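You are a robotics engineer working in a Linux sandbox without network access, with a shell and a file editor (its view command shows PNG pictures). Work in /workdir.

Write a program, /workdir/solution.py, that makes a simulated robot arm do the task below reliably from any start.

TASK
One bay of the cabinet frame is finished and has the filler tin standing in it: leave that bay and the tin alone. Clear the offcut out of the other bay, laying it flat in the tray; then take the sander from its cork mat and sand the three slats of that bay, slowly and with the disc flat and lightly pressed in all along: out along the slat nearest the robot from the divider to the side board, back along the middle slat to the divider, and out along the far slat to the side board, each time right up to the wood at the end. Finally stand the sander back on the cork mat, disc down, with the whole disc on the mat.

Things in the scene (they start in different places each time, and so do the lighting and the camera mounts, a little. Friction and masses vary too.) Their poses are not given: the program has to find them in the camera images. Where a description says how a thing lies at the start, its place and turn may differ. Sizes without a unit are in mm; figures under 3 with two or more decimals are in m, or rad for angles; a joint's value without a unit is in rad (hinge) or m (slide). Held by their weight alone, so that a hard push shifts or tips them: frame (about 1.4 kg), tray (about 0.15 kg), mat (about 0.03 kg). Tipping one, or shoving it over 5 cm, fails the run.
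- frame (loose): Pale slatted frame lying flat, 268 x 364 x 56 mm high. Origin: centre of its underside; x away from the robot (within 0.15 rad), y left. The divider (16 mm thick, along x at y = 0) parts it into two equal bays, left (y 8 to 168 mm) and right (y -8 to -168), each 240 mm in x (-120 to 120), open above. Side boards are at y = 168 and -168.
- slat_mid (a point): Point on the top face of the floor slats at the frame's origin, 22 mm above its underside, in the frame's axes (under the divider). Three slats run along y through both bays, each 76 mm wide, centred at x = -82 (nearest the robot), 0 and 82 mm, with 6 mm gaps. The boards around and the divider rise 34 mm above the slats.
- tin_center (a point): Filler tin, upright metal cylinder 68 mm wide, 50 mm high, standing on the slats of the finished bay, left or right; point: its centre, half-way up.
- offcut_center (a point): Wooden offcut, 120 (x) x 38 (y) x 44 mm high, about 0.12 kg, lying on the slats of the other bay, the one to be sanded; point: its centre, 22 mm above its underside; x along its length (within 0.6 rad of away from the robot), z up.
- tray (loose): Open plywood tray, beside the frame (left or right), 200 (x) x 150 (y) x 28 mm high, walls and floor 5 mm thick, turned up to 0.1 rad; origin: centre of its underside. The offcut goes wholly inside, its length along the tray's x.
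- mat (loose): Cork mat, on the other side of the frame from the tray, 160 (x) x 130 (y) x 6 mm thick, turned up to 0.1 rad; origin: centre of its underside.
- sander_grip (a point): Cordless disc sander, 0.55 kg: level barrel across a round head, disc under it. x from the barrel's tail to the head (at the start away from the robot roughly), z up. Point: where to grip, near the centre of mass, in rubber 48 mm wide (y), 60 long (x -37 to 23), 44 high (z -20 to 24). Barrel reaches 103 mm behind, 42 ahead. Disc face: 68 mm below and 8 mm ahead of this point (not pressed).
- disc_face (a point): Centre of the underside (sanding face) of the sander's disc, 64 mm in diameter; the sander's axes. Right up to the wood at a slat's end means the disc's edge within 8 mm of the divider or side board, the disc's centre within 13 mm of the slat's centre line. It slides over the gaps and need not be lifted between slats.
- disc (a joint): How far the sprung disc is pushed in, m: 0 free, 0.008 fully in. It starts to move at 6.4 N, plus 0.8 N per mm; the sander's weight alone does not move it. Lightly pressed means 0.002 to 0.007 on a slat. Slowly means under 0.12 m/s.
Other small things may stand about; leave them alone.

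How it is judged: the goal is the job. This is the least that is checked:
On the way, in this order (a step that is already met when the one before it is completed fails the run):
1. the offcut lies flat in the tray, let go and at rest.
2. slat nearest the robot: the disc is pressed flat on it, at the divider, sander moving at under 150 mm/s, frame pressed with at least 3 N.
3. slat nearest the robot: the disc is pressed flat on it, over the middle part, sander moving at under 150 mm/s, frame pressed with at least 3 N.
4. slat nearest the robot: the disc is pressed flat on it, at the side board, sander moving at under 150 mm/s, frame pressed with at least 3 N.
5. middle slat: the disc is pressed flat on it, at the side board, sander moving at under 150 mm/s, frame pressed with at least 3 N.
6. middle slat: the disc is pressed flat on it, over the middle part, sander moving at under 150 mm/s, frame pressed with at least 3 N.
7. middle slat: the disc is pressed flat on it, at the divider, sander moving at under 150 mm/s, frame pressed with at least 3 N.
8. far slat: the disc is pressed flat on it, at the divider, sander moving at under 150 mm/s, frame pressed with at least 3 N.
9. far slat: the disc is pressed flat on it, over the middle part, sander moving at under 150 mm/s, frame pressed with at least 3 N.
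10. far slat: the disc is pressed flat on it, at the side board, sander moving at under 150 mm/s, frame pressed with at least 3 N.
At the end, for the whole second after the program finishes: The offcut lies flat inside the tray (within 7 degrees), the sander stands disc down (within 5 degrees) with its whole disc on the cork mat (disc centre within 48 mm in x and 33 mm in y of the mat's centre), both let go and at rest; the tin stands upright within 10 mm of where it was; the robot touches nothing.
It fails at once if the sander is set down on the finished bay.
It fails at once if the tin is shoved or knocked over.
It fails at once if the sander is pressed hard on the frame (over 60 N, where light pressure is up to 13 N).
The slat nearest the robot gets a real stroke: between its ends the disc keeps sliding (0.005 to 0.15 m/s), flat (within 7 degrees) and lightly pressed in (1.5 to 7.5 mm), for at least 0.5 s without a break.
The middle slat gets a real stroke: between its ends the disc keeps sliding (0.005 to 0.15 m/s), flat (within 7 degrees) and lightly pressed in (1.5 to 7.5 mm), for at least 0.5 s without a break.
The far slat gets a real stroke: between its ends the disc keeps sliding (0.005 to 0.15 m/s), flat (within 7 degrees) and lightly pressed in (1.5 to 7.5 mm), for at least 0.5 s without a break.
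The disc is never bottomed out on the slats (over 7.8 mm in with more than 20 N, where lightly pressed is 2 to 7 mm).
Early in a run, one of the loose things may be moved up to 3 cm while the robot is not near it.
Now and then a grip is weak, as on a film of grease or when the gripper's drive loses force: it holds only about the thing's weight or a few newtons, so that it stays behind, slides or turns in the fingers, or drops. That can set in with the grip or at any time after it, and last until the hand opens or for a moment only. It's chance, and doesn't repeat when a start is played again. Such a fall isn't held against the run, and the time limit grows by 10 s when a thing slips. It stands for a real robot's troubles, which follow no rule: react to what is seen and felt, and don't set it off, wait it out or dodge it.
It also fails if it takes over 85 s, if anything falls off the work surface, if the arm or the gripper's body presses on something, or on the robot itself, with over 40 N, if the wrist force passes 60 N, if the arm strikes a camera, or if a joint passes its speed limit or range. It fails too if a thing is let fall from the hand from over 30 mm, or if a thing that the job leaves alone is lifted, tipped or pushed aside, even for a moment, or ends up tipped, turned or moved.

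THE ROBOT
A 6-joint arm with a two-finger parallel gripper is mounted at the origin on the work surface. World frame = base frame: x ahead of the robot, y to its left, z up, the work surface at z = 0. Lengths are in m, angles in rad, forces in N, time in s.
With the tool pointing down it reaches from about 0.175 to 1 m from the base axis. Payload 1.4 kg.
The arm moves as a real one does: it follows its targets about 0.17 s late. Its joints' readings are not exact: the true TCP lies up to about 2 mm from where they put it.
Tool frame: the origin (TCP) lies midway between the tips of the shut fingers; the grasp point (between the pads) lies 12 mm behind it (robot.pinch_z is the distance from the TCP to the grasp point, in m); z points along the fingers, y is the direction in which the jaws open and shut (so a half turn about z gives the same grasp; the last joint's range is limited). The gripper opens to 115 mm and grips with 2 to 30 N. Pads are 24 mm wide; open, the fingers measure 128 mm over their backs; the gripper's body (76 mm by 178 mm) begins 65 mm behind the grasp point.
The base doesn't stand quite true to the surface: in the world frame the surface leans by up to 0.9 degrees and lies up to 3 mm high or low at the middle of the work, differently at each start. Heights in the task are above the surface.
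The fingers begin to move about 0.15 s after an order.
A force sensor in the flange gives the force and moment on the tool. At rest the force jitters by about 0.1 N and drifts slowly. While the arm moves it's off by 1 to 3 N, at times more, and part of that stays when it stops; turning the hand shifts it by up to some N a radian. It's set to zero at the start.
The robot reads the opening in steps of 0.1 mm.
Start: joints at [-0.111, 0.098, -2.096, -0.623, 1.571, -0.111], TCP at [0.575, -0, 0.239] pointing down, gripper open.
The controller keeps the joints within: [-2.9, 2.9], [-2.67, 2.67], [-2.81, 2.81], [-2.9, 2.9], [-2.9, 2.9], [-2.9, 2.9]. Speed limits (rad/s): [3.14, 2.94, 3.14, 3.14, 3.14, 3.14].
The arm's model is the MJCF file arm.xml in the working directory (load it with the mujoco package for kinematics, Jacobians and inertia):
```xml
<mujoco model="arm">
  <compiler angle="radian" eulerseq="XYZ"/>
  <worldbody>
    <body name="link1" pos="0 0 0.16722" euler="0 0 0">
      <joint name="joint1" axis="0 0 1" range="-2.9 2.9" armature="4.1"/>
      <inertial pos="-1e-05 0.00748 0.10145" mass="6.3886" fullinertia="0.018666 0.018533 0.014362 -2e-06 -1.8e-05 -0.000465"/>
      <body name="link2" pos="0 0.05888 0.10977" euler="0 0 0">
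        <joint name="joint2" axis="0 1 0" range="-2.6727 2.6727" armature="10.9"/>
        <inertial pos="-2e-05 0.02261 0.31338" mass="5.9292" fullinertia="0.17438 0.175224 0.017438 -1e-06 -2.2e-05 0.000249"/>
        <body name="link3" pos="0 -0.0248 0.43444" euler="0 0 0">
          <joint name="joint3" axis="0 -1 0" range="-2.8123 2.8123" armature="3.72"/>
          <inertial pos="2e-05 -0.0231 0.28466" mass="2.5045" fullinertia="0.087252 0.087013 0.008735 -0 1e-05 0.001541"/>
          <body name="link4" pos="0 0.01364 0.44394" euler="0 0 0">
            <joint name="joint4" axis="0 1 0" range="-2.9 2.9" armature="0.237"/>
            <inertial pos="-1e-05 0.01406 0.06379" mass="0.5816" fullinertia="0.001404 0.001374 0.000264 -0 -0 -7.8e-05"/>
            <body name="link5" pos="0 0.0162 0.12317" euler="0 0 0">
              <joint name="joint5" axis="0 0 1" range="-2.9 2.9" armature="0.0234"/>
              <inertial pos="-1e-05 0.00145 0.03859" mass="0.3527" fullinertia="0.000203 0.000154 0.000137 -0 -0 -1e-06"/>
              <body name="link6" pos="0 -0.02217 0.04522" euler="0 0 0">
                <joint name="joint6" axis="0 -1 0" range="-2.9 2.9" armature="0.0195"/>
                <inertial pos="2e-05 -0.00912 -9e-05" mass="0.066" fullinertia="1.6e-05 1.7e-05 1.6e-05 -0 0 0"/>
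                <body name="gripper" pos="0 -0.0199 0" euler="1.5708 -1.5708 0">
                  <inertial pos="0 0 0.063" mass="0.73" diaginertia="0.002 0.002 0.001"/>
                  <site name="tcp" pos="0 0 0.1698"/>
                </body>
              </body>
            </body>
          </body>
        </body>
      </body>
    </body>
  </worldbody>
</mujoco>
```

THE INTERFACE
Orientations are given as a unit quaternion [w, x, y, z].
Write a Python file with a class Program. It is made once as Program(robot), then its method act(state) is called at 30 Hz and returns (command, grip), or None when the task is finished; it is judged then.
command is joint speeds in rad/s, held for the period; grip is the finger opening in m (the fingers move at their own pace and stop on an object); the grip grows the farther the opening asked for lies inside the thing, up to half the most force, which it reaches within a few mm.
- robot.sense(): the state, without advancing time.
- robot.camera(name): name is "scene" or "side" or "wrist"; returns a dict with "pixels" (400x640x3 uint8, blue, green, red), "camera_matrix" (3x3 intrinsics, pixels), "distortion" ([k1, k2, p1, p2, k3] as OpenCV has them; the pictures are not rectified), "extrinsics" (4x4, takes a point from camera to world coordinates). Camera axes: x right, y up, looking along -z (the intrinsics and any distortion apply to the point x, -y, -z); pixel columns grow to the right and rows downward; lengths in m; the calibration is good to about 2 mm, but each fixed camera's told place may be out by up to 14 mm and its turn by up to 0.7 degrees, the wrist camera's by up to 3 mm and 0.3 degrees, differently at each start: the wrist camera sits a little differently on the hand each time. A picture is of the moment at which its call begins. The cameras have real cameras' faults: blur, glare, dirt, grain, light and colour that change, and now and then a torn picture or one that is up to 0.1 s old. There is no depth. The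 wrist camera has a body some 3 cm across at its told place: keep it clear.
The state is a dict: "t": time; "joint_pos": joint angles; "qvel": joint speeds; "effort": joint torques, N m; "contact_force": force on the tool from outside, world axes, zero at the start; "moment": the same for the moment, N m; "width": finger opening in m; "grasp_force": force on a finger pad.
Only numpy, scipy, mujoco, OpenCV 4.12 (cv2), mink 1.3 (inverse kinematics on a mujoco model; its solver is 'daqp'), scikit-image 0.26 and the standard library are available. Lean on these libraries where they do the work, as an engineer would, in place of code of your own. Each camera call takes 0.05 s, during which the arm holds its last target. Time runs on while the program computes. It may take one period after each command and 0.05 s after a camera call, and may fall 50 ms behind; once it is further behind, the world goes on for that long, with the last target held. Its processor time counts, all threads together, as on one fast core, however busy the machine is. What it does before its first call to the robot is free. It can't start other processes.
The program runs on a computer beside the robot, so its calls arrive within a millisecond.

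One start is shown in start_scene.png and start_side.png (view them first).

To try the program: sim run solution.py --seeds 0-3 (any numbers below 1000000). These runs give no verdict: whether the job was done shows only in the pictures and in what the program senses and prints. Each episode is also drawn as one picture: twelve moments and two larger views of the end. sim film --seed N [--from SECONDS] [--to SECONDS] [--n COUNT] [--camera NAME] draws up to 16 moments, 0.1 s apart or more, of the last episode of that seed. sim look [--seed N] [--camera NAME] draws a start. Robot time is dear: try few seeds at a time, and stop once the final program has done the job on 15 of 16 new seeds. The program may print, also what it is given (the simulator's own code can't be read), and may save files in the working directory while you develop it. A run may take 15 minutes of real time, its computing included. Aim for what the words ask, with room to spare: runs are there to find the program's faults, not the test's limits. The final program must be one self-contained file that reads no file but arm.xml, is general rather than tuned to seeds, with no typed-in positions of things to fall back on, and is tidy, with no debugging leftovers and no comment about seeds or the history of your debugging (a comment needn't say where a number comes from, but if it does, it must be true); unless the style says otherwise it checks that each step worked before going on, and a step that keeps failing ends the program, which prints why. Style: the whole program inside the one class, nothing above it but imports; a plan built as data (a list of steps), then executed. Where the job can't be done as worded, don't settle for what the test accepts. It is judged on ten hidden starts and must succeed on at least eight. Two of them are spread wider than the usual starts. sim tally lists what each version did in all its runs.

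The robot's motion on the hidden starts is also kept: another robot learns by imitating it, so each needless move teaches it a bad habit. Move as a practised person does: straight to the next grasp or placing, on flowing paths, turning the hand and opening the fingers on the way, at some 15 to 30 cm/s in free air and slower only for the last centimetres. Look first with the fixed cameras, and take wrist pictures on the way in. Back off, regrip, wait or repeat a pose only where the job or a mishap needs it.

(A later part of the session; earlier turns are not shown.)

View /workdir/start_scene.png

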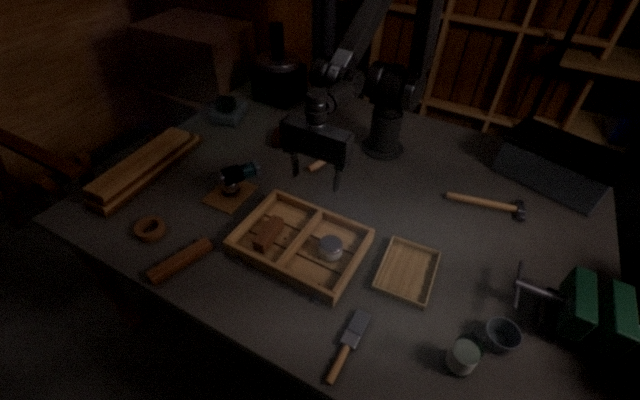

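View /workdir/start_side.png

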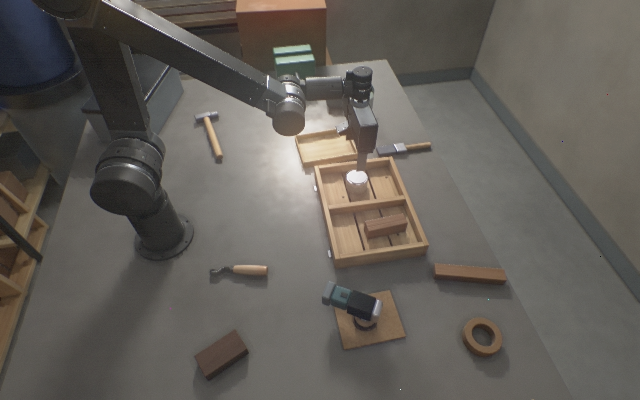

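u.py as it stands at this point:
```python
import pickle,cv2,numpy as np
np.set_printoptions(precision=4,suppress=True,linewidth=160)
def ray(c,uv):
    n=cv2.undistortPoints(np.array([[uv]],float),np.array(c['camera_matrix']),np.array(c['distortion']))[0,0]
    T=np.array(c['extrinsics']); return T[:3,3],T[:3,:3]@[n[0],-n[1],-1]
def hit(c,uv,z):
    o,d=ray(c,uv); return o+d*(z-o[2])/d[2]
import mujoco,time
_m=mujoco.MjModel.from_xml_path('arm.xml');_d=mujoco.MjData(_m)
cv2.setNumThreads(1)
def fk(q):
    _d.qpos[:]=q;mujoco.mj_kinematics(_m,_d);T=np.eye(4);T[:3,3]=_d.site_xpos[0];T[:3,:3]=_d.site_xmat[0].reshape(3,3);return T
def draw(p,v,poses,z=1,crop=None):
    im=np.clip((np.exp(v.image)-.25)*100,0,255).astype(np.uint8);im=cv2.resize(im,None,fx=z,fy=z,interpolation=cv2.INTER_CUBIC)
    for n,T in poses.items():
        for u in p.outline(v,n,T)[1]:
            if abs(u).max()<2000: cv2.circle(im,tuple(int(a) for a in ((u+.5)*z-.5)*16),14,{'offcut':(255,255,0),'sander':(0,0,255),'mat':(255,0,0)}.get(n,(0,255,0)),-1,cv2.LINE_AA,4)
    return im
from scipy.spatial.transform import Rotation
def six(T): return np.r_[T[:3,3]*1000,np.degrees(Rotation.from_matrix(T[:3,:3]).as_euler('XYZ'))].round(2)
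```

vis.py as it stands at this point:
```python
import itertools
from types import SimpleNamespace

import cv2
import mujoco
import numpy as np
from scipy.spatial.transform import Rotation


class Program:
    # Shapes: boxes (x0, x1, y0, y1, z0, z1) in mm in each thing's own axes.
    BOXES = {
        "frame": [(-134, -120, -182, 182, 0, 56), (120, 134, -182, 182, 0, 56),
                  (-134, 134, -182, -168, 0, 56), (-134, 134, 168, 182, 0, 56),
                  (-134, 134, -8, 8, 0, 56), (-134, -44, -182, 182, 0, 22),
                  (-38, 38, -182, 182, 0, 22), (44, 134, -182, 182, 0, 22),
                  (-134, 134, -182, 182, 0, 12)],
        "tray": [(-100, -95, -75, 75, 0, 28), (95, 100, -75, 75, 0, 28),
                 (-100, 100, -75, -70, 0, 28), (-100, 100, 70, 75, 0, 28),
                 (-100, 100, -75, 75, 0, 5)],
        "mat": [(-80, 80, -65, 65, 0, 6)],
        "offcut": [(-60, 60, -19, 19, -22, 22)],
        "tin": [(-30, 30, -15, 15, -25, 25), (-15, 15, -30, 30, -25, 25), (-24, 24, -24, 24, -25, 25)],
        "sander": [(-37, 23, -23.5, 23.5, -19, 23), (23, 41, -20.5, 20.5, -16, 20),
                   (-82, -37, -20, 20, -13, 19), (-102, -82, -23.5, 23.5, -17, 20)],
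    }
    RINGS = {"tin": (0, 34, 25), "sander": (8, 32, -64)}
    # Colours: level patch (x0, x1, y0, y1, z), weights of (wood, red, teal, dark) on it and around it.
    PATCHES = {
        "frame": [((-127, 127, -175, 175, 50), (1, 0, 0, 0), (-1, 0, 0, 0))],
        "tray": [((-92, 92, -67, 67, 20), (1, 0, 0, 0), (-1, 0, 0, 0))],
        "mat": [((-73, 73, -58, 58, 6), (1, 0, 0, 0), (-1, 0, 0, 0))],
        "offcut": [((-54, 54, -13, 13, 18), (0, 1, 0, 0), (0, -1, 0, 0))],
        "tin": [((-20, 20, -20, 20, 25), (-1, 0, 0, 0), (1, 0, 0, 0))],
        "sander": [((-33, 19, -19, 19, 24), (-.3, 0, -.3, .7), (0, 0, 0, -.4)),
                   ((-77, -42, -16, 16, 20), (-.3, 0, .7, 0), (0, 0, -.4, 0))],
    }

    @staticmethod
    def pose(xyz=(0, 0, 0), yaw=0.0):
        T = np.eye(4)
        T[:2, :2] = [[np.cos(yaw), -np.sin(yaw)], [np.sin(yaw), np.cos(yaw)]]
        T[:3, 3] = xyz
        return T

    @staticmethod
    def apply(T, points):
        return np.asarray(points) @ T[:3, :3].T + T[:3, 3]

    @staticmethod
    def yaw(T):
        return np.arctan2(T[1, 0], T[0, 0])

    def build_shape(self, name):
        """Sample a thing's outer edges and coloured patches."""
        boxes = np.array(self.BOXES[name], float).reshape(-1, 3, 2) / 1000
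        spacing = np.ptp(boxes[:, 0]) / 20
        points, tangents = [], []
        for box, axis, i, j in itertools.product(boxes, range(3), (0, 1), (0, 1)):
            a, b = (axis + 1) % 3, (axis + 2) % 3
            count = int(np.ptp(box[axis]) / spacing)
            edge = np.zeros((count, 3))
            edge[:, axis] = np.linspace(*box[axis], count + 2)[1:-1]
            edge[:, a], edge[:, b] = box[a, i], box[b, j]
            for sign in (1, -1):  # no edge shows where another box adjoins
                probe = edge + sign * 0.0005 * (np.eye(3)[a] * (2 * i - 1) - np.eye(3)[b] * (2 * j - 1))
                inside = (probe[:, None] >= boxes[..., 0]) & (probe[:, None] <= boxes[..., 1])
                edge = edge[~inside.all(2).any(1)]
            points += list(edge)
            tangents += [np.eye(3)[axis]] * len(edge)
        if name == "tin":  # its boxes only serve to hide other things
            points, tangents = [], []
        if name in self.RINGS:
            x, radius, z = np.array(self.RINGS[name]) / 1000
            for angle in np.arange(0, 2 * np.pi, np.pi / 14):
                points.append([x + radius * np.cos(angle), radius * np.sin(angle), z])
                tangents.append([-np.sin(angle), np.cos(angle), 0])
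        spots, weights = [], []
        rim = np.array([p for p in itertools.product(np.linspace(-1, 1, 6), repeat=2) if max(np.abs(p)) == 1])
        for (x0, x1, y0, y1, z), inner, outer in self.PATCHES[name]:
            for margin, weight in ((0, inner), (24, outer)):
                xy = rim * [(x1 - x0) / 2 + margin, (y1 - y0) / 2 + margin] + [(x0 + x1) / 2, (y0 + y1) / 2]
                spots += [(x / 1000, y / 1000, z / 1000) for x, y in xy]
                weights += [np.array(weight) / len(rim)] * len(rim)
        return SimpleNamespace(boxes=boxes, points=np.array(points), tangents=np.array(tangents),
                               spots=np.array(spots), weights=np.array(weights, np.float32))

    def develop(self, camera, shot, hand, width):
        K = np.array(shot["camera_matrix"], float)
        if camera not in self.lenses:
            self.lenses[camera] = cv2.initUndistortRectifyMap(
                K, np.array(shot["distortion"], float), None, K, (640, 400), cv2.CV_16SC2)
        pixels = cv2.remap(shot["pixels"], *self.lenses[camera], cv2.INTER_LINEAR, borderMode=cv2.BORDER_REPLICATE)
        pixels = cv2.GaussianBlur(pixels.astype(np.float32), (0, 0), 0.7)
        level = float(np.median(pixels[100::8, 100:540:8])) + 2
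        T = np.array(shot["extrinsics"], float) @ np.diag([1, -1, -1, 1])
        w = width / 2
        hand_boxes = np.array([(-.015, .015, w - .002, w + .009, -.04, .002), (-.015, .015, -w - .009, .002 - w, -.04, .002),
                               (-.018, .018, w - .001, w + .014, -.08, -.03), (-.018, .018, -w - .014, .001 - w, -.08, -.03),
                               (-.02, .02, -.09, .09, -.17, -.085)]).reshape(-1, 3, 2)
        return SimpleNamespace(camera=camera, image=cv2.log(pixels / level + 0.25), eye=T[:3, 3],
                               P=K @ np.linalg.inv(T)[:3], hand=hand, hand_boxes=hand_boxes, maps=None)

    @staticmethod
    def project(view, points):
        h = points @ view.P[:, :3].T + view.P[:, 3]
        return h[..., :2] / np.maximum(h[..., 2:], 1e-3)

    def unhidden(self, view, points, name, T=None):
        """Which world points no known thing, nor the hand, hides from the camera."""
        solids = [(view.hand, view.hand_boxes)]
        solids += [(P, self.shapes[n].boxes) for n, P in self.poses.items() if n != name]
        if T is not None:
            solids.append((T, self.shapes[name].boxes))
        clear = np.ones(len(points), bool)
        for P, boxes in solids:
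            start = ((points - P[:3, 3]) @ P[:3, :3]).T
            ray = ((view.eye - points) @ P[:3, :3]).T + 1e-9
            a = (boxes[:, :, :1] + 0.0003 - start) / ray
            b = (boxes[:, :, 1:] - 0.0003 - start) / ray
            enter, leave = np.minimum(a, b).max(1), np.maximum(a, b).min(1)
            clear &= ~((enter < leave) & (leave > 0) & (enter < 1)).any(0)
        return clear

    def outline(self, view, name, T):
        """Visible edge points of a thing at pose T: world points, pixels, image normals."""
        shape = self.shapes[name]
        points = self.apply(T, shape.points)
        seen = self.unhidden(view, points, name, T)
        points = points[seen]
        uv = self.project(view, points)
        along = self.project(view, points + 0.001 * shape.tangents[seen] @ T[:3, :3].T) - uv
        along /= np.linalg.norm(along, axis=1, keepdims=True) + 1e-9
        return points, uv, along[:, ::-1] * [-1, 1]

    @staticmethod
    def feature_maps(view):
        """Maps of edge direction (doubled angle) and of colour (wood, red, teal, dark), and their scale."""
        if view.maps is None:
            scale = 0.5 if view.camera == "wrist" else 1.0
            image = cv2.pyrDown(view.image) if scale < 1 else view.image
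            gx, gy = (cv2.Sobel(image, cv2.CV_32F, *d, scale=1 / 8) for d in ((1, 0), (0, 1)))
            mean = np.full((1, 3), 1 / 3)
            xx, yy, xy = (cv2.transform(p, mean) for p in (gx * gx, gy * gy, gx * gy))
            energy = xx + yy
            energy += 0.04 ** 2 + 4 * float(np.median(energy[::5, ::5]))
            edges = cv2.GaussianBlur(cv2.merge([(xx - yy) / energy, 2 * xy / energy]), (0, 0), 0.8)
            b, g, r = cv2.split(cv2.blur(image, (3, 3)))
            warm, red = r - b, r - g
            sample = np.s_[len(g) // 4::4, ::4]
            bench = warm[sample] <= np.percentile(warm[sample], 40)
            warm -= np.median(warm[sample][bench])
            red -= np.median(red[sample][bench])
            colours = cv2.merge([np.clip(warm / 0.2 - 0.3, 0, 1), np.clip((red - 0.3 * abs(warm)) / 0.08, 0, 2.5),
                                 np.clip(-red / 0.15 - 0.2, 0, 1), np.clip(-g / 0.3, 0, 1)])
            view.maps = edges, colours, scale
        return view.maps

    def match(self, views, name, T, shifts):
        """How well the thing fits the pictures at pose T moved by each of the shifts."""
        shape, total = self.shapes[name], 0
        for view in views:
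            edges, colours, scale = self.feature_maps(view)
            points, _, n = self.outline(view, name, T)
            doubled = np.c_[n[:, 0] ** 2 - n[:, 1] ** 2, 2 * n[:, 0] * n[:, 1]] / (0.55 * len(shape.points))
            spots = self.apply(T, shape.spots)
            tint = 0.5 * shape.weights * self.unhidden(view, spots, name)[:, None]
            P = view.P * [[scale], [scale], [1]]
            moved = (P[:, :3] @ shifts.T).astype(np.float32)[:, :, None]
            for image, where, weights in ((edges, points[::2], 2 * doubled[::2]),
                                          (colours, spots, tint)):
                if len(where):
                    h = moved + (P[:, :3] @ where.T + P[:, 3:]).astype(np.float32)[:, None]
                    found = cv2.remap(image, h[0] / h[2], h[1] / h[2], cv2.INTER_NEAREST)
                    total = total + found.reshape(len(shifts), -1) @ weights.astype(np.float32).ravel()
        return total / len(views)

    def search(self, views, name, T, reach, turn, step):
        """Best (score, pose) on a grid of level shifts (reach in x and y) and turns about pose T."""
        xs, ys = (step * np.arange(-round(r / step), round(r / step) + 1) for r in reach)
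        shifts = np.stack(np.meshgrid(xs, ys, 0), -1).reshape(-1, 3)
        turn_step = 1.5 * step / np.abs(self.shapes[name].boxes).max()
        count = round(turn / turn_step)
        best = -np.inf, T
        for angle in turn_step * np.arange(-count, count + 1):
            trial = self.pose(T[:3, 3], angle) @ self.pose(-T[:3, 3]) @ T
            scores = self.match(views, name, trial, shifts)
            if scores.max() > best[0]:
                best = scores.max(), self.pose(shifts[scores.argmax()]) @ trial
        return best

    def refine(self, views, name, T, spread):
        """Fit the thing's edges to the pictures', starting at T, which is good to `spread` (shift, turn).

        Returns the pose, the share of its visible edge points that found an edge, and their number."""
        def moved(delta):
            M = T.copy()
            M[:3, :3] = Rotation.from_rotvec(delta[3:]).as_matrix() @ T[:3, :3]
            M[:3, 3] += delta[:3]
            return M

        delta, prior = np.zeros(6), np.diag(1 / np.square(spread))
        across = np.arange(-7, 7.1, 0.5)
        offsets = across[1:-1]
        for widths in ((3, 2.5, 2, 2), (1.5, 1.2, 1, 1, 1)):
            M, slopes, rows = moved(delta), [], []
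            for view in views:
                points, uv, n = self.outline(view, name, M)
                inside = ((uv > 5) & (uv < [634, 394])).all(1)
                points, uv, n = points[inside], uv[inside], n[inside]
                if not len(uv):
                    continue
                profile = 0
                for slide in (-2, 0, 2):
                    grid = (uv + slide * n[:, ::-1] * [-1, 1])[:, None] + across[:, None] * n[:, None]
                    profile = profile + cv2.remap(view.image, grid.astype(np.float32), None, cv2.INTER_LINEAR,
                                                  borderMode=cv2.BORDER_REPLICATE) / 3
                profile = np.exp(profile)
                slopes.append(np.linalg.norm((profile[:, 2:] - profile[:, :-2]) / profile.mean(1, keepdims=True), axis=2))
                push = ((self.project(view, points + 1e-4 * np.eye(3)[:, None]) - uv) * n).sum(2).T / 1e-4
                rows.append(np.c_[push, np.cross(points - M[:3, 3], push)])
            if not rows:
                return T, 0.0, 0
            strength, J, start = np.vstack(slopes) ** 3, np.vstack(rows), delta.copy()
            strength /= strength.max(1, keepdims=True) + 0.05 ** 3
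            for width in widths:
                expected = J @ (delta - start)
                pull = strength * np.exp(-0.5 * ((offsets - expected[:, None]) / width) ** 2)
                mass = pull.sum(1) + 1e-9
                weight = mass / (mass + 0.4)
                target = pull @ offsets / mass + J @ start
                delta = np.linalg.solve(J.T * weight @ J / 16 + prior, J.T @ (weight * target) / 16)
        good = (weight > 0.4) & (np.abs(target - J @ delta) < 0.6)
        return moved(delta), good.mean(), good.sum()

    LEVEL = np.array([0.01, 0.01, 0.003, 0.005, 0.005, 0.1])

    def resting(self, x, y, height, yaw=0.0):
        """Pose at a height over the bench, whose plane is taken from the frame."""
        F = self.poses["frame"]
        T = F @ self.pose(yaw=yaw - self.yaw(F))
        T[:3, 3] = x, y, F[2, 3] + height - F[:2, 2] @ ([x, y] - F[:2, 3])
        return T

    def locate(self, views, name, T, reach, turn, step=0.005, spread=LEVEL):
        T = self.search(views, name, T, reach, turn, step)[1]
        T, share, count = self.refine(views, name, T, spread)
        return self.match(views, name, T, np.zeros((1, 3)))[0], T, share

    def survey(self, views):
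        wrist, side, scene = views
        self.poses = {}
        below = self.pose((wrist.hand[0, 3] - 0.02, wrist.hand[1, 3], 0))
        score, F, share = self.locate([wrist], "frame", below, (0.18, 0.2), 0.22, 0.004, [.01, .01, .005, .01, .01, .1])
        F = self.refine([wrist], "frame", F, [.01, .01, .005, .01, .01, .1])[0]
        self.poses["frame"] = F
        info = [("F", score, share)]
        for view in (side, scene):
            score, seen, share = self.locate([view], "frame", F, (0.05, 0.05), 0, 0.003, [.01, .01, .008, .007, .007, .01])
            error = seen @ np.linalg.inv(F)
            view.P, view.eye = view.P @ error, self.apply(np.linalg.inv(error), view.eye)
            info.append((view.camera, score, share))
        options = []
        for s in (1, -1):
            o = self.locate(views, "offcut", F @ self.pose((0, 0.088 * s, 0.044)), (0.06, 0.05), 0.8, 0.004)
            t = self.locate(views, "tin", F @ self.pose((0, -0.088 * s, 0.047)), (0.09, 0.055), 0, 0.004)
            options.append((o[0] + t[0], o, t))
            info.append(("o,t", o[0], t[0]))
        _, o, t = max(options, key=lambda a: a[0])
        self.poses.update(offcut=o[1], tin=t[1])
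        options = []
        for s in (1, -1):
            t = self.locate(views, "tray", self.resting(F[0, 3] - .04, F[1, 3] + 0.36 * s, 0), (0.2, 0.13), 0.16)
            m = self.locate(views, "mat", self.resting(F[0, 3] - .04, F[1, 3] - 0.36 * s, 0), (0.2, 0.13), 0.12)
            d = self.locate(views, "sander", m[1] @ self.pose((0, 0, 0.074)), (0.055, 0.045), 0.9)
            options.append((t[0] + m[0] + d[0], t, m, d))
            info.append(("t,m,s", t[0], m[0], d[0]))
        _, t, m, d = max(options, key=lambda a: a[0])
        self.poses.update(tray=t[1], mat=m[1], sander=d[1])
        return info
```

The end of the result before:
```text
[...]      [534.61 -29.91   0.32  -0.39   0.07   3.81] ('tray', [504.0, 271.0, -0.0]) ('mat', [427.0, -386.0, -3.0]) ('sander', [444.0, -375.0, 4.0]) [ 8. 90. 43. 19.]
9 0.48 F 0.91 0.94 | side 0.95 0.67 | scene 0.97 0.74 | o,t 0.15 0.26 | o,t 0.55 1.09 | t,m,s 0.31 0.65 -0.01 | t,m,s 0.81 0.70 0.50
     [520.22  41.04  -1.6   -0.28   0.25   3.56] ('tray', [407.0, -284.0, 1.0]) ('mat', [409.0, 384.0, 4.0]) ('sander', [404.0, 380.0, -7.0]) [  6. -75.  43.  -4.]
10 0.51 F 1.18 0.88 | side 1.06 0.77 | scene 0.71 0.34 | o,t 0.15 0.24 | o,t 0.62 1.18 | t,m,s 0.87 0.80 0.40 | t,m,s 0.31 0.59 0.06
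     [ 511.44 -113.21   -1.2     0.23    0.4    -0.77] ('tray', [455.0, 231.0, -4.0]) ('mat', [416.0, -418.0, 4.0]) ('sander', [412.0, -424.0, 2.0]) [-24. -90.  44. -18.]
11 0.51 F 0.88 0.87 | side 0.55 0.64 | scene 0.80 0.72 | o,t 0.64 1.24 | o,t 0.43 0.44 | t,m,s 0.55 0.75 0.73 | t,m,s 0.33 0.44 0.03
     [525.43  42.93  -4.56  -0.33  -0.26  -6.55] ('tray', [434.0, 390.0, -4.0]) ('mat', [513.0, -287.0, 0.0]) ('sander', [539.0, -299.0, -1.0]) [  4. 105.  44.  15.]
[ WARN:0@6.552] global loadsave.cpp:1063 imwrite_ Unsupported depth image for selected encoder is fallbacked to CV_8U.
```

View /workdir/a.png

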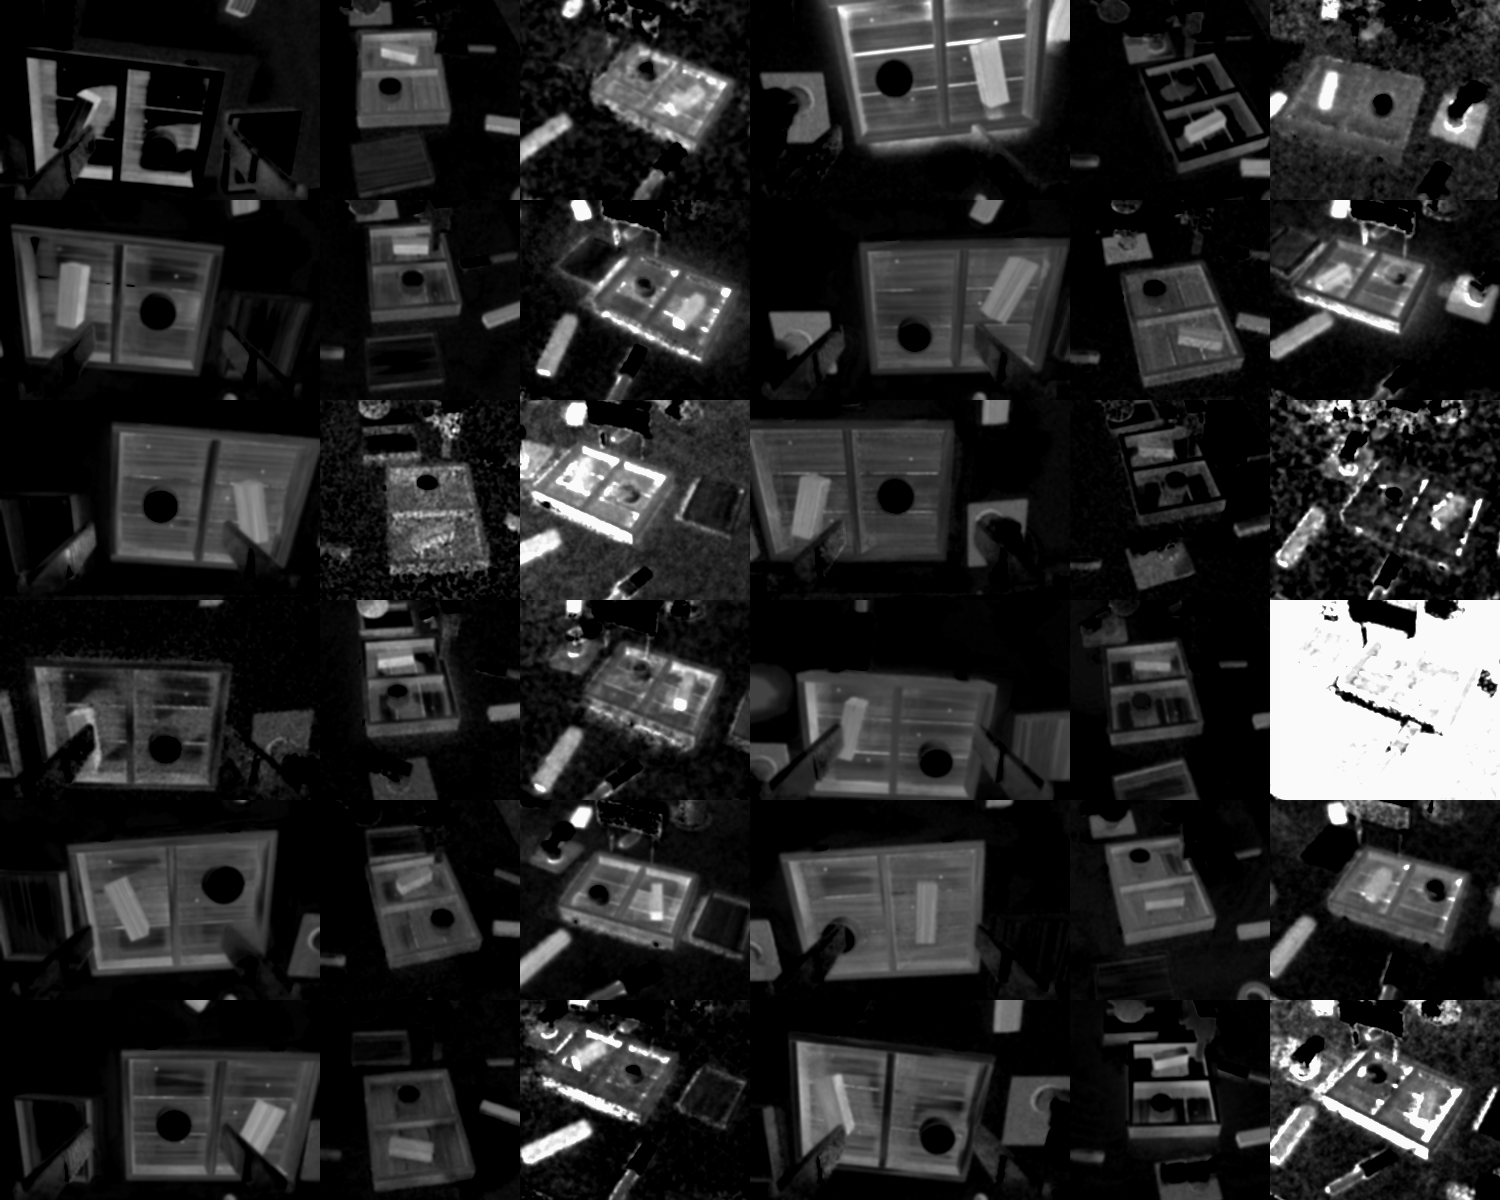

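```bash
cd /workdir; df -h . | tail -1; sed -i 's/100:540:8\])) + 2$/100:540:8])) + 12/' vis.py; cat > mot.py <<'E'

    DT = 1 / 30
    SIZE = {"offcut": 0.038, "sander": 0.048}

    def __init__(self, robot):
        cv2.setNumThreads(1)
        self.robot = robot
        self.model = mujoco.MjModel.from_xml_path("arm.xml")
        self.data = mujoco.MjData(self.model)
        self.shapes = {name: self.build_shape(name) for name in self.BOXES}
        self.lenses, self.poses, self.sightings = {}, {}, {}
        self.tcp = self.pose((0, 0, -robot.pinch_z)) @ np.diag([1, -1, -1, 1])
        self.held, self.in_hand = None, np.eye(4)
        self.forces = []
        self.target = None
        self.last_look = 0
        self.job = self.execute()

    def forward(self, q):
        self.data.qpos[:] = q
        mujoco.mj_kinematics(self.model, self.data)
        T = self.pose(self.data.site_xpos[0])
        T[:3, :3] = self.data.site_xmat[0].reshape(3, 3)
        return T

    def inverse(self, T, q):
        J = np.zeros((6, 6))
        for _ in range(3):
            now = self.forward(q)
            mujoco.mj_comPos(self.model, self.data)
            mujoco.mj_jacSite(self.model, self.data, J[:3], J[3:], 0)
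            error = np.r_[T[:3, 3] - now[:3, 3], Rotation.from_matrix(T[:3, :3] @ now[:3, :3].T).as_rotvec()]
            q = q + np.linalg.solve(J.T @ J + 1e-5 * np.eye(6), J.T @ error)
        return np.clip(q, *(self.model.jnt_range * 0.98).T)

    def act(self, state):
        self.state = state
        self.hand = self.forward(state["joint_pos"]) @ np.linalg.inv(self.tcp)
        self.forces = self.forces[-30:] + [np.array(state["contact_force"])]
        if self.target is None:
            self.target, self.aim, self.grip = np.array(state["joint_pos"]), self.hand.copy(), state["width"]
        if self.held:
            self.poses[self.held] = self.hand @ self.in_hand
        if next(self.job, "done") == "done":
            return None
        speeds = (self.inverse(self.aim @ self.tcp, self.target) - self.target) / self.DT
        speeds /= max(1, np.abs(speeds).max() / 2.3)
        self.target = self.target + speeds * self.DT
        return speeds, self.grip

    def force(self, n=4):
        return np.mean(self.forces[-n:], axis=0)

    def picture(self, camera):
        state = self.robot.sense()
        self.last_look = state["t"]
        return self.develop(camera, self.robot.camera(camera), self.forward(state["joint_pos"]), state["width"])

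    def glance(self, names):
        view = self.picture("wrist")
        for name in names:
            T = self.search([view], name, self.poses[name], (0.036, 0.036), 0.1 if name != "frame" else 0.03, 0.003)[1]
            T, share, count = self.refine([view], name, T, self.LEVEL)
            self.note(name, T, share, count)
            if share > 0.4 and count > 0.15 * len(self.shapes[name].points):
                recent = self.sightings[name] = self.sightings.get(name, [self.poses[name]])[-2:] + [T]
                places = np.array([S[:3, 3] for S in recent])
                self.poses[name] = recent[::-1][np.linalg.norm(places[:, None] - places, axis=2).sum(1)[::-1].argmin()]

    def wait(self, seconds):
        for _ in range(round(seconds / self.DT)):
            yield

    @staticmethod
    def rounded(corners, radius):
        """Points along a polyline whose corners are rounded off."""
        u = np.linspace(0, 1, 12)[:, None]
        path = [corners[:1]]
        for i in range(1, len(corners) - 1):
            ends = []
            for j in (i - 1, i + 1):
                leg = corners[j] - corners[i]
                most = 0.9 if j in (0, len(corners) - 1) else 0.5
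                ends.append(corners[i] + leg * min(most, radius / (np.linalg.norm(leg) + 1e-9)))
            path.append((1 - u) ** 2 * ends[0] + 2 * u * (1 - u) * corners[i] + u ** 2 * ends[1])
        return np.vstack(path + [corners[-1:]])

    def travel(self, goal, rise_to, drop_from, watch=(), end_speed=0.0, speed=0.28, opening=None):
        start, end = self.aim.copy(), goal()
        share, pace, owed = 0.0, 0.0, 0.0
        while share < 1:
            if watch and self.state["t"] > self.last_look + 0.3:
                self.glance(watch)
                owed += 0.05
            end = self.blend(end, goal(), 0.3)
            corners = [start[:3, 3], np.r_[end[:2, 3], max(drop_from, end[2, 3])], end[:3, 3]]
            if rise_to > start[2, 3]:
                corners.insert(1, np.r_[start[:2, 3], rise_to])
            path = self.rounded(np.array(corners), 0.05)
            s = np.r_[0, np.cumsum(np.linalg.norm(np.diff(path, axis=0), axis=1) + 1e-9)]
            dt = self.DT + min(owed, 0.025)
            owed -= dt - self.DT
            pace = min(speed, pace + 0.7 * dt, np.sqrt(end_speed ** 2 + 2 * 0.45 * (1 - share) * s[-1]))
            share = min(1, share + pace * dt / s[-1])
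            first, last = 0.6 * max(0, rise_to - start[2, 3]), s[-1] - 0.6 * max(0, drop_from - end[2, 3])
            turned = np.clip((share * s[-1] - first) / max(last - first, 1e-6), 0, 1)
            if opening and turned > 0:
                self.grip = opening
            self.aim = self.blend(start, end, turned ** 2 * (3 - 2 * turned))
            self.aim[:3, 3] = [np.interp(share * s[-1], s, axis) for axis in path.T]
            yield

    @staticmethod
    def blend(A, B, share):
        T = A + share * (B - A)
        turn = Rotation.from_matrix(B[:3, :3] @ A[:3, :3].T).as_rotvec()
        T[:3, :3] = Rotation.from_rotvec(share * turn).as_matrix() @ A[:3, :3]
        return T

    def pick(self, name, watch, rise):
        offset = self.pose((0, 0, -0.004 if name == "sander" else 0.002))
        z = self.poses[name][2, 3]
        yield from self.travel(lambda: self.poses[name] @ offset, rise, z + 0.11, watch, opening=self.SIZE[name] + 0.034)
        self.mark('close')
        self.grip = self.SIZE[name] - 0.012
        yield from self.wait(1.0)
        self.held, self.in_hand = name, np.linalg.inv(offset)

    def press(self, force, speed=0.015):
        zero = self.force(8)[2]
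        for _ in range(70):
            self.aim = self.pose((0, 0, -speed * self.DT)) @ self.aim
            yield
            if self.force(2)[2] - zero > force:
                break

    def execute(self):
        self.survey([self.picture(c) for c in ("wrist", "side", "scene")])
        P = self.poses
        bay = np.sign((np.linalg.inv(P["frame"]) @ P["offcut"])[1, 3])
        self.mark('pick offcut')
        yield from self.pick("offcut", ("frame", "offcut"), 0)
        self.mark('carry')
        yield from self.travel(lambda: P["tray"] @ self.pose((0, 0, 0.037)), 0.13, 0.13, ("tray",), 0.015)
        self.mark('press')
        yield from self.press(2)
        self.mark('open')
        self.grip, self.held = 0.07, None
        yield from self.wait(0.6)
        self.mark('pick sander')
        yield from self.pick("sander", ("frame", "mat", "sander"), 0.16)
        self.mark('carry')
        at = lambda x, y, z: P["frame"] @ self.pose((x - 0.008, y * bay, 0.09 + z)) @ np.linalg.inv(self.in_hand)
        yield from self.travel(lambda: at(-0.078, 0.05, 0.008), 0.17, 0.17, ("frame",), 0.01)
        self.mark('press')
        self.glance(["frame"])
        yield from self.wait(0.4)
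        yield from self.press(9, 0.006)
        yield from self.wait(0.5)
        self.glance(["frame"])
        z = (np.linalg.inv(at(0, 0, 0)) @ self.aim)[2, 3]
        for x, y in ((-.08, .042), (-.08, .134), (0, .134), (0, .042), (.08, .042), (.08, .134)):
            self.mark('to %g %g' % (x, y))
            yield from self.travel(lambda: at(x, y, z), 0, 0, speed=0.05)
            yield from self.wait(0.5)
            self.glance(["frame"])
        self.mark('touch')
        yield from self.travel(lambda: at(.08, .141, z), 0, 0, speed=0.005)
        yield from self.travel(lambda: at(.08, .13, z), 0, 0, speed=0.02)
        self.mark('back')
        yield from self.travel(lambda: P["mat"] @ self.pose((-0.008, 0, 0.08)), 0.17, 0.17, ("mat",), 0.015)
        self.mark('press')
        yield from self.press(3)
        self.grip, self.held = 0.08, None
        self.mark('open')
        yield from self.wait(0.6)
        up = self.pose((0, 0, 0.08)) @ self.aim
        yield from self.travel(lambda: up, 0, 0)
E
cat > devtail.py <<'E'


import pickle as _pk
class _R:
    def __init__(s, r, p): s.r, s.p, s.pinch_z = r, p, r.pinch_z
    def sense(s): return s.r.sense()
    def camera(s, n):
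        st = s.r.sense(); c = s.r.camera(n)
        s.p._pics.append((n, st, c, dict(s.p.poses), s.p.held, s.p.in_hand.copy())); return c
_Base = Program
def _six(T): return ' '.join('%.1f' % a for a in np.r_[T[:3,3]*1000, np.degrees(Rotation.from_matrix(T[:3,:3]).as_euler('XYZ'))])
class Program(_Base):
    def __init__(s, robot):
        s._pics, s._log, s._txt, s._mark = [], [], [], ''
        super().__init__(_R(robot, s))
    def mark(s, m): s._mark = m; s._txt.append('%.2f == %s' % (s.state['t'], m))
    def note(s, name, T, *a): s._txt.append('%.2f %s %s | %s' % (s.state['t'], name, _six(T), ' '.join('%.2f' % x for x in a)))
    def act(s, st):
        try: out = super().act(st)
        except Exception:
            import traceback; print(traceback.format_exc()); out = None
        s._log.append(dict(st, aim=s.aim.copy(), hand=s.hand.copy(), mark=s._mark, frame=s.poses.get('frame'), in_hand=s.in_hand.copy(), grip=s.grip, held=s.held))
        if out is None:
            k = int(abs([p for p in s._pics if p[0]=='scene'][0][2]['extrinsics'][0][3])*1e7)
            _pk.dump((s._log, s._pics, s._txt), open(f'data/r_{k}.pkl', 'wb')); print('KEY', k)
        return out
E
cat > go.sh <<'E'
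sim run dev.py --seeds $1 > out.txt; grep -v -e KEY -e 'printed:' -e drawn out.txt
awk '/^seed .*:/ && !/drawn/{s=$2; sub(":","",s)} /KEY/{print "mv data/r_"$2".pkl data/r"s".pkl"}' out.txt | sh
E
cat > tr.py <<'E'
from u import *
import sys
log,pics,txt=pickle.load(open(f'data/r{sys.argv[1]}.pkl','rb'))
t0,t1=(float(sys.argv[2]),float(sys.argv[3])) if len(sys.argv)>3 else (0,99)
log=[l for l in log if t0<=l['t']<=t1 and l['frame'] is not None]
t=np.array([l['t'] for l in log]);W=1700
disc=lambda l,k:(np.linalg.inv(l['frame'])@l[k]@l['in_hand']@[.008,0,-.068,1])[:3]*1000-[0,0,22]
D=np.array([disc(l,'hand') for l in log]);A=np.array([disc(l,'aim') for l in log])
H=np.array([l['hand'][:3,3] for l in log])
pan=[('F',np.array([l['contact_force'] for l in log])),('M',np.array([l['moment'] for l in log])),('disc z,aim',np.clip(np.c_[D[:,2],A[:,2]],-12,10)),('xy',np.clip(np.c_[D[:,0],abs(D[:,1])],-100,150)),('grasp,width-35',np.array([[l['grasp_force'],min(l['width']*1000-35,20)] for l in log])),('speed',np.r_[0,np.linalg.norm(np.diff(H,axis=0),axis=1)/np.diff(t)][:,None])]
ims=[];X=50+(t-t[0])/(t[-1]-t[0])*(W-60)
for n,Y in pan:
    h=320 if n=='F' else 170;im=np.full((h,W,3),255,np.uint8);lo,hi=Y.min(),Y.max()+1e-6;f=lambda y:h-10-(y-lo)/(hi-lo)*(h-20)
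    st=min(s for s in(.01,.02,.05,.1,.2,.5,1,2,5,10,20,50,100) if (hi-lo)/s<h/18)
    for y in np.arange(np.ceil(lo/st)*st,hi,st): cv2.line(im,(50,int(f(y))),(W,int(f(y))),(220,)*3);cv2.putText(im,'%g'%round(y,3),(2,int(f(y))+4),0,.4,(0,0,0))
    for i in range(1,len(log)):
        if log[i]['mark']!=log[i-1]['mark']:
            cv2.line(im,(int(X[i]),0),(int(X[i]),h),(170,)*3)
            if n=='F':cv2.putText(im,'%.1f '%t[i]+log[i]['mark'],(int(X[i]),12+14*(i%3)),0,.4,(0,0,0))
    for k in range(Y.shape[1]): cv2.polylines(im,[np.c_[X,f(Y[:,k])].astype(np.int32)],0,[(0,0,220),(0,150,0),(220,0,0)][k],1,cv2.LINE_AA)
    cv2.putText(im,n,(55,h-5),0,.5,(0,0,0));im[-1]=0;ims.append(im)
cv2.imwrite('a.png',np.vstack(ims))
E
cat > tx.py <<'E'
import pickle,sys
print('\n'.join(pickle.load(open(f'data/r{sys.argv[1]}.pkl','rb'))[2]))
E
cat vis.py mot.py devtail.py > dev.py; sh go.sh 2; python3 tx.py 2; python3 tr.py 2; ls pics
```

View /workdir/a.png

```text
/dev/vda        252G  1.9G   80G   3% /
seed 2: ran (36.1 s, 0.75 s of it while the program computed)
  peaks (forces smoothed over 0.04 s; joint_speed as a share of its limit): {'wrist_N': 18.15, 'joint_speed': 0.29}
1 run
0.00 == pick offcut
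0.88 frame 539.3 82.1 -0.7 0.4 -0.0 -5.8 | 0.91 245.00
0.88 offcut 563.7 167.0 42.8 0.4 -0.1 -12.8 | 0.66 45.00
1.20 frame 539.3 82.2 -0.7 0.4 -0.0 -5.8 | 0.91 232.00
1.20 offcut 563.7 167.3 42.0 0.4 -0.1 -12.7 | 0.68 51.00
1.52 frame 539.0 82.2 -0.6 0.4 -0.0 -5.7 | 0.89 226.00
1.52 offcut 563.2 166.0 42.0 0.4 -0.1 -11.5 | 0.34 18.00
1.83 frame 538.8 82.6 -0.4 0.4 -0.0 -5.8 | 0.93 142.00
1.83 offcut 562.7 166.2 41.5 0.4 -0.1 -12.4 | 0.56 38.00
2.15 frame 539.1 82.3 0.2 0.4 -0.0 -5.7 | 0.93 92.00
2.15 offcut 570.0 164.8 40.4 0.4 -0.1 -12.4 | 0.36 24.00
2.30 == close
3.30 == carry
3.30 tray 416.5 -272.3 -5.1 0.4 -0.1 -10.7 | 0.00 0.00
3.62 tray 416.5 -272.3 -5.1 0.4 -0.1 -10.7 | 0.00 0.00
3.93 tray 416.5 -272.3 -5.1 0.4 -0.1 -10.7 | 0.00 0.00
4.25 tray 467.5 -213.9 -4.8 0.4 -0.1 -6.4 | 0.85 75.00
4.57 tray 467.4 -218.5 -4.0 0.5 -0.1 -6.0 | 0.83 120.00
4.88 tray 467.5 -226.5 -3.8 0.4 -0.0 -5.1 | 0.64 95.00
5.20 tray 467.7 -226.0 -3.1 0.5 -0.1 -4.9 | 0.56 46.00
5.52 tray 467.7 -224.4 -3.1 0.5 -0.1 -5.1 | 0.86 77.00
5.70 == press
6.53 == open
7.13 == pick sander
7.13 frame 508.9 45.1 -0.6 0.4 -0.0 -5.4 | 0.92 35.00
7.13 mat 446.0 396.5 2.8 0.4 -0.1 -8.2 | 0.00 0.00
7.13 sander 434.7 407.0 77.3 0.4 -0.1 -5.5 | 0.00 0.00
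7.45 frame 503.0 44.2 -0.1 0.4 -0.0 -5.2 | 0.75 36.00
7.45 mat 446.0 396.5 2.8 0.4 -0.1 -8.2 | 0.00 0.00
7.45 sander 434.7 407.0 77.3 0.4 -0.1 -5.5 | 0.00 0.00
7.77 frame 534.0 68.9 -1.3 0.4 -0.0 -6.1 | 0.20 18.00
7.77 mat 446.0 396.5 2.8 0.4 -0.1 -8.2 | 0.00 0.00
7.77 sander 434.7 407.0 77.3 0.4 -0.1 -5.5 | 0.00 0.00
8.08 frame 539.3 83.3 -1.0 0.5 -0.0 -5.6 | 0.91 106.00
8.08 mat 446.0 396.5 2.8 0.4 -0.1 -8.2 | 0.00 0.00
8.08 sander 434.7 407.0 77.3 0.4 -0.1 -5.5 | 0.00 0.00
8.40 frame 539.3 82.4 -0.8 0.4 -0.0 -5.7 | 0.94 138.00
8.40 mat 446.0 396.5 2.8 0.4 -0.1 -8.2 | 0.00 0.00
8.40 sander 434.7 407.0 77.3 0.4 -0.1 -5.5 | 0.00 0.00
8.72 frame 539.3 82.5 -0.9 0.5 -0.0 -5.8 | 0.87 154.00
8.72 mat 446.0 396.5 2.8 0.4 -0.1 -8.2 | 0.00 0.00
8.72 sander 434.7 407.0 77.3 0.4 -0.1 -5.5 | 0.00 0.00
9.03 frame 539.3 82.2 -0.4 0.5 -0.0 -5.8 | 0.90 197.00
9.03 mat 445.5 399.8 2.7 0.4 -0.1 -3.8 | 0.76 39.00
9.03 sander 434.7 407.0 77.3 0.4 -0.1 -5.5 | 0.00 0.00
9.35 frame 539.0 81.2 -0.3 0.5 -0.0 -5.8 | 0.93 168.00
9.35 mat 487.0 434.3 2.3 0.4 -0.1 -3.2 | 0.63 43.00
9.35 sander 474.2 440.3 77.2 0.4 -0.1 -4.8 | 0.86 19.00
9.67 frame 539.2 82.7 0.6 0.5 -0.0 -5.7 | 0.85 130.00
9.67 mat 486.7 434.1 2.0 0.4 -0.1 -4.6 | 0.88 75.00
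9.67 sander 474.7 445.9 77.8 0.4 -0.0 0.5 | 0.46 53.00
9.98 frame 539.0 81.1 0.1 0.4 -0.0 -5.7 | 1.00 134.00
9.98 mat 486.0 433.4 1.9 0.4 -0.1 -3.9 | 1.00 88.00
9.98 sander 478.1 445.8 77.6 0.4 -0.0 -0.5 | 0.63 55.00
10.30 frame 539.1 80.6 -0.3 0.4 -0.0 -5.5 | 0.91 93.00
10.30 mat 486.1 432.8 1.4 0.4 -0.1 -4.0 | 0.96 76.00
10.30 sander 474.7 444.9 76.6 0.4 -0.0 -0.3 | 0.59 60.00
10.62 frame 502.9 83.0 -0.1 0.4 -0.0 -5.6 | 0.66 39.00
10.62 mat 486.1 432.7 1.4 0.4 -0.1 -4.0 | 1.00 55.00
10.62 sander 474.4 445.3 76.5 0.4 -0.0 0.2 | 0.63 43.00
10.73 == close
11.73 == carry
11.73 frame 549.7 77.7 0.2 0.4 -0.0 -5.9 | 1.00 26.00
12.05 frame 551.6 78.4 0.3 0.4 -0.1 -5.3 | 1.00 35.00
12.37 frame 538.5 79.8 -0.4 0.4 -0.0 -5.6 | 0.90 78.00
12.68 frame 538.5 80.9 0.3 0.4 -0.1 -6.0 | 0.96 129.00
13.00 frame 539.2 82.8 0.5 0.4 -0.0 -5.7 | 0.88 112.00
13.32 frame 539.1 81.5 -0.4 0.4 -0.1 -5.8 | 0.90 148.00
13.63 frame 539.1 82.5 -0.3 0.4 -0.0 -5.8 | 0.90 122.00
13.75 == press
13.75 frame 539.2 82.7 -0.4 0.4 -0.0 -5.7 | 0.83 91.00
16.40 frame 539.2 82.6 -0.2 0.5 -0.0 -5.8 | 0.75 78.00
16.40 == to -0.08 0.042
17.15 frame 539.3 83.0 -0.2 0.4 -0.1 -5.8 | 0.90 92.00
17.15 == to -0.08 0.134
19.60 frame 539.0 82.4 -0.0 0.4 -0.0 -5.8 | 0.82 62.00
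19.60 == to 0 0.134
21.82 frame 502.6 86.0 0.0 0.4 -0.1 -5.8 | 0.50 45.00
21.82 == to 0 0.042
24.27 frame 539.3 82.4 0.3 0.5 -0.1 -5.8 | 0.95 92.00
24.27 == to 0.08 0.042
26.48 frame 538.5 82.8 -0.8 0.5 0.0 -5.9 | 0.42 77.00
26.48 == to 0.08 0.134
28.93 frame 538.4 80.1 -0.5 0.4 0.0 -4.5 | 0.33 43.00
28.93 == touch
30.98 == back
30.98 mat 485.3 429.3 1.3 0.4 -0.1 -4.1 | 0.77 20.00
31.30 mat 483.1 426.4 1.5 0.4 -0.1 -0.3 | 0.60 18.00
31.62 mat 484.3 435.1 1.0 0.4 -0.1 -3.9 | 0.55 32.00
31.93 mat 484.3 434.0 0.4 0.4 -0.1 -3.6 | 0.86 57.00
32.25 mat 485.1 434.5 0.8 0.4 -0.1 -3.9 | 0.95 57.00
32.57 mat 485.9 433.0 0.7 0.4 -0.1 -4.0 | 1.00 64.00
32.85 == press
33.45 == open
film_13_1.png
film_14_2.png
```

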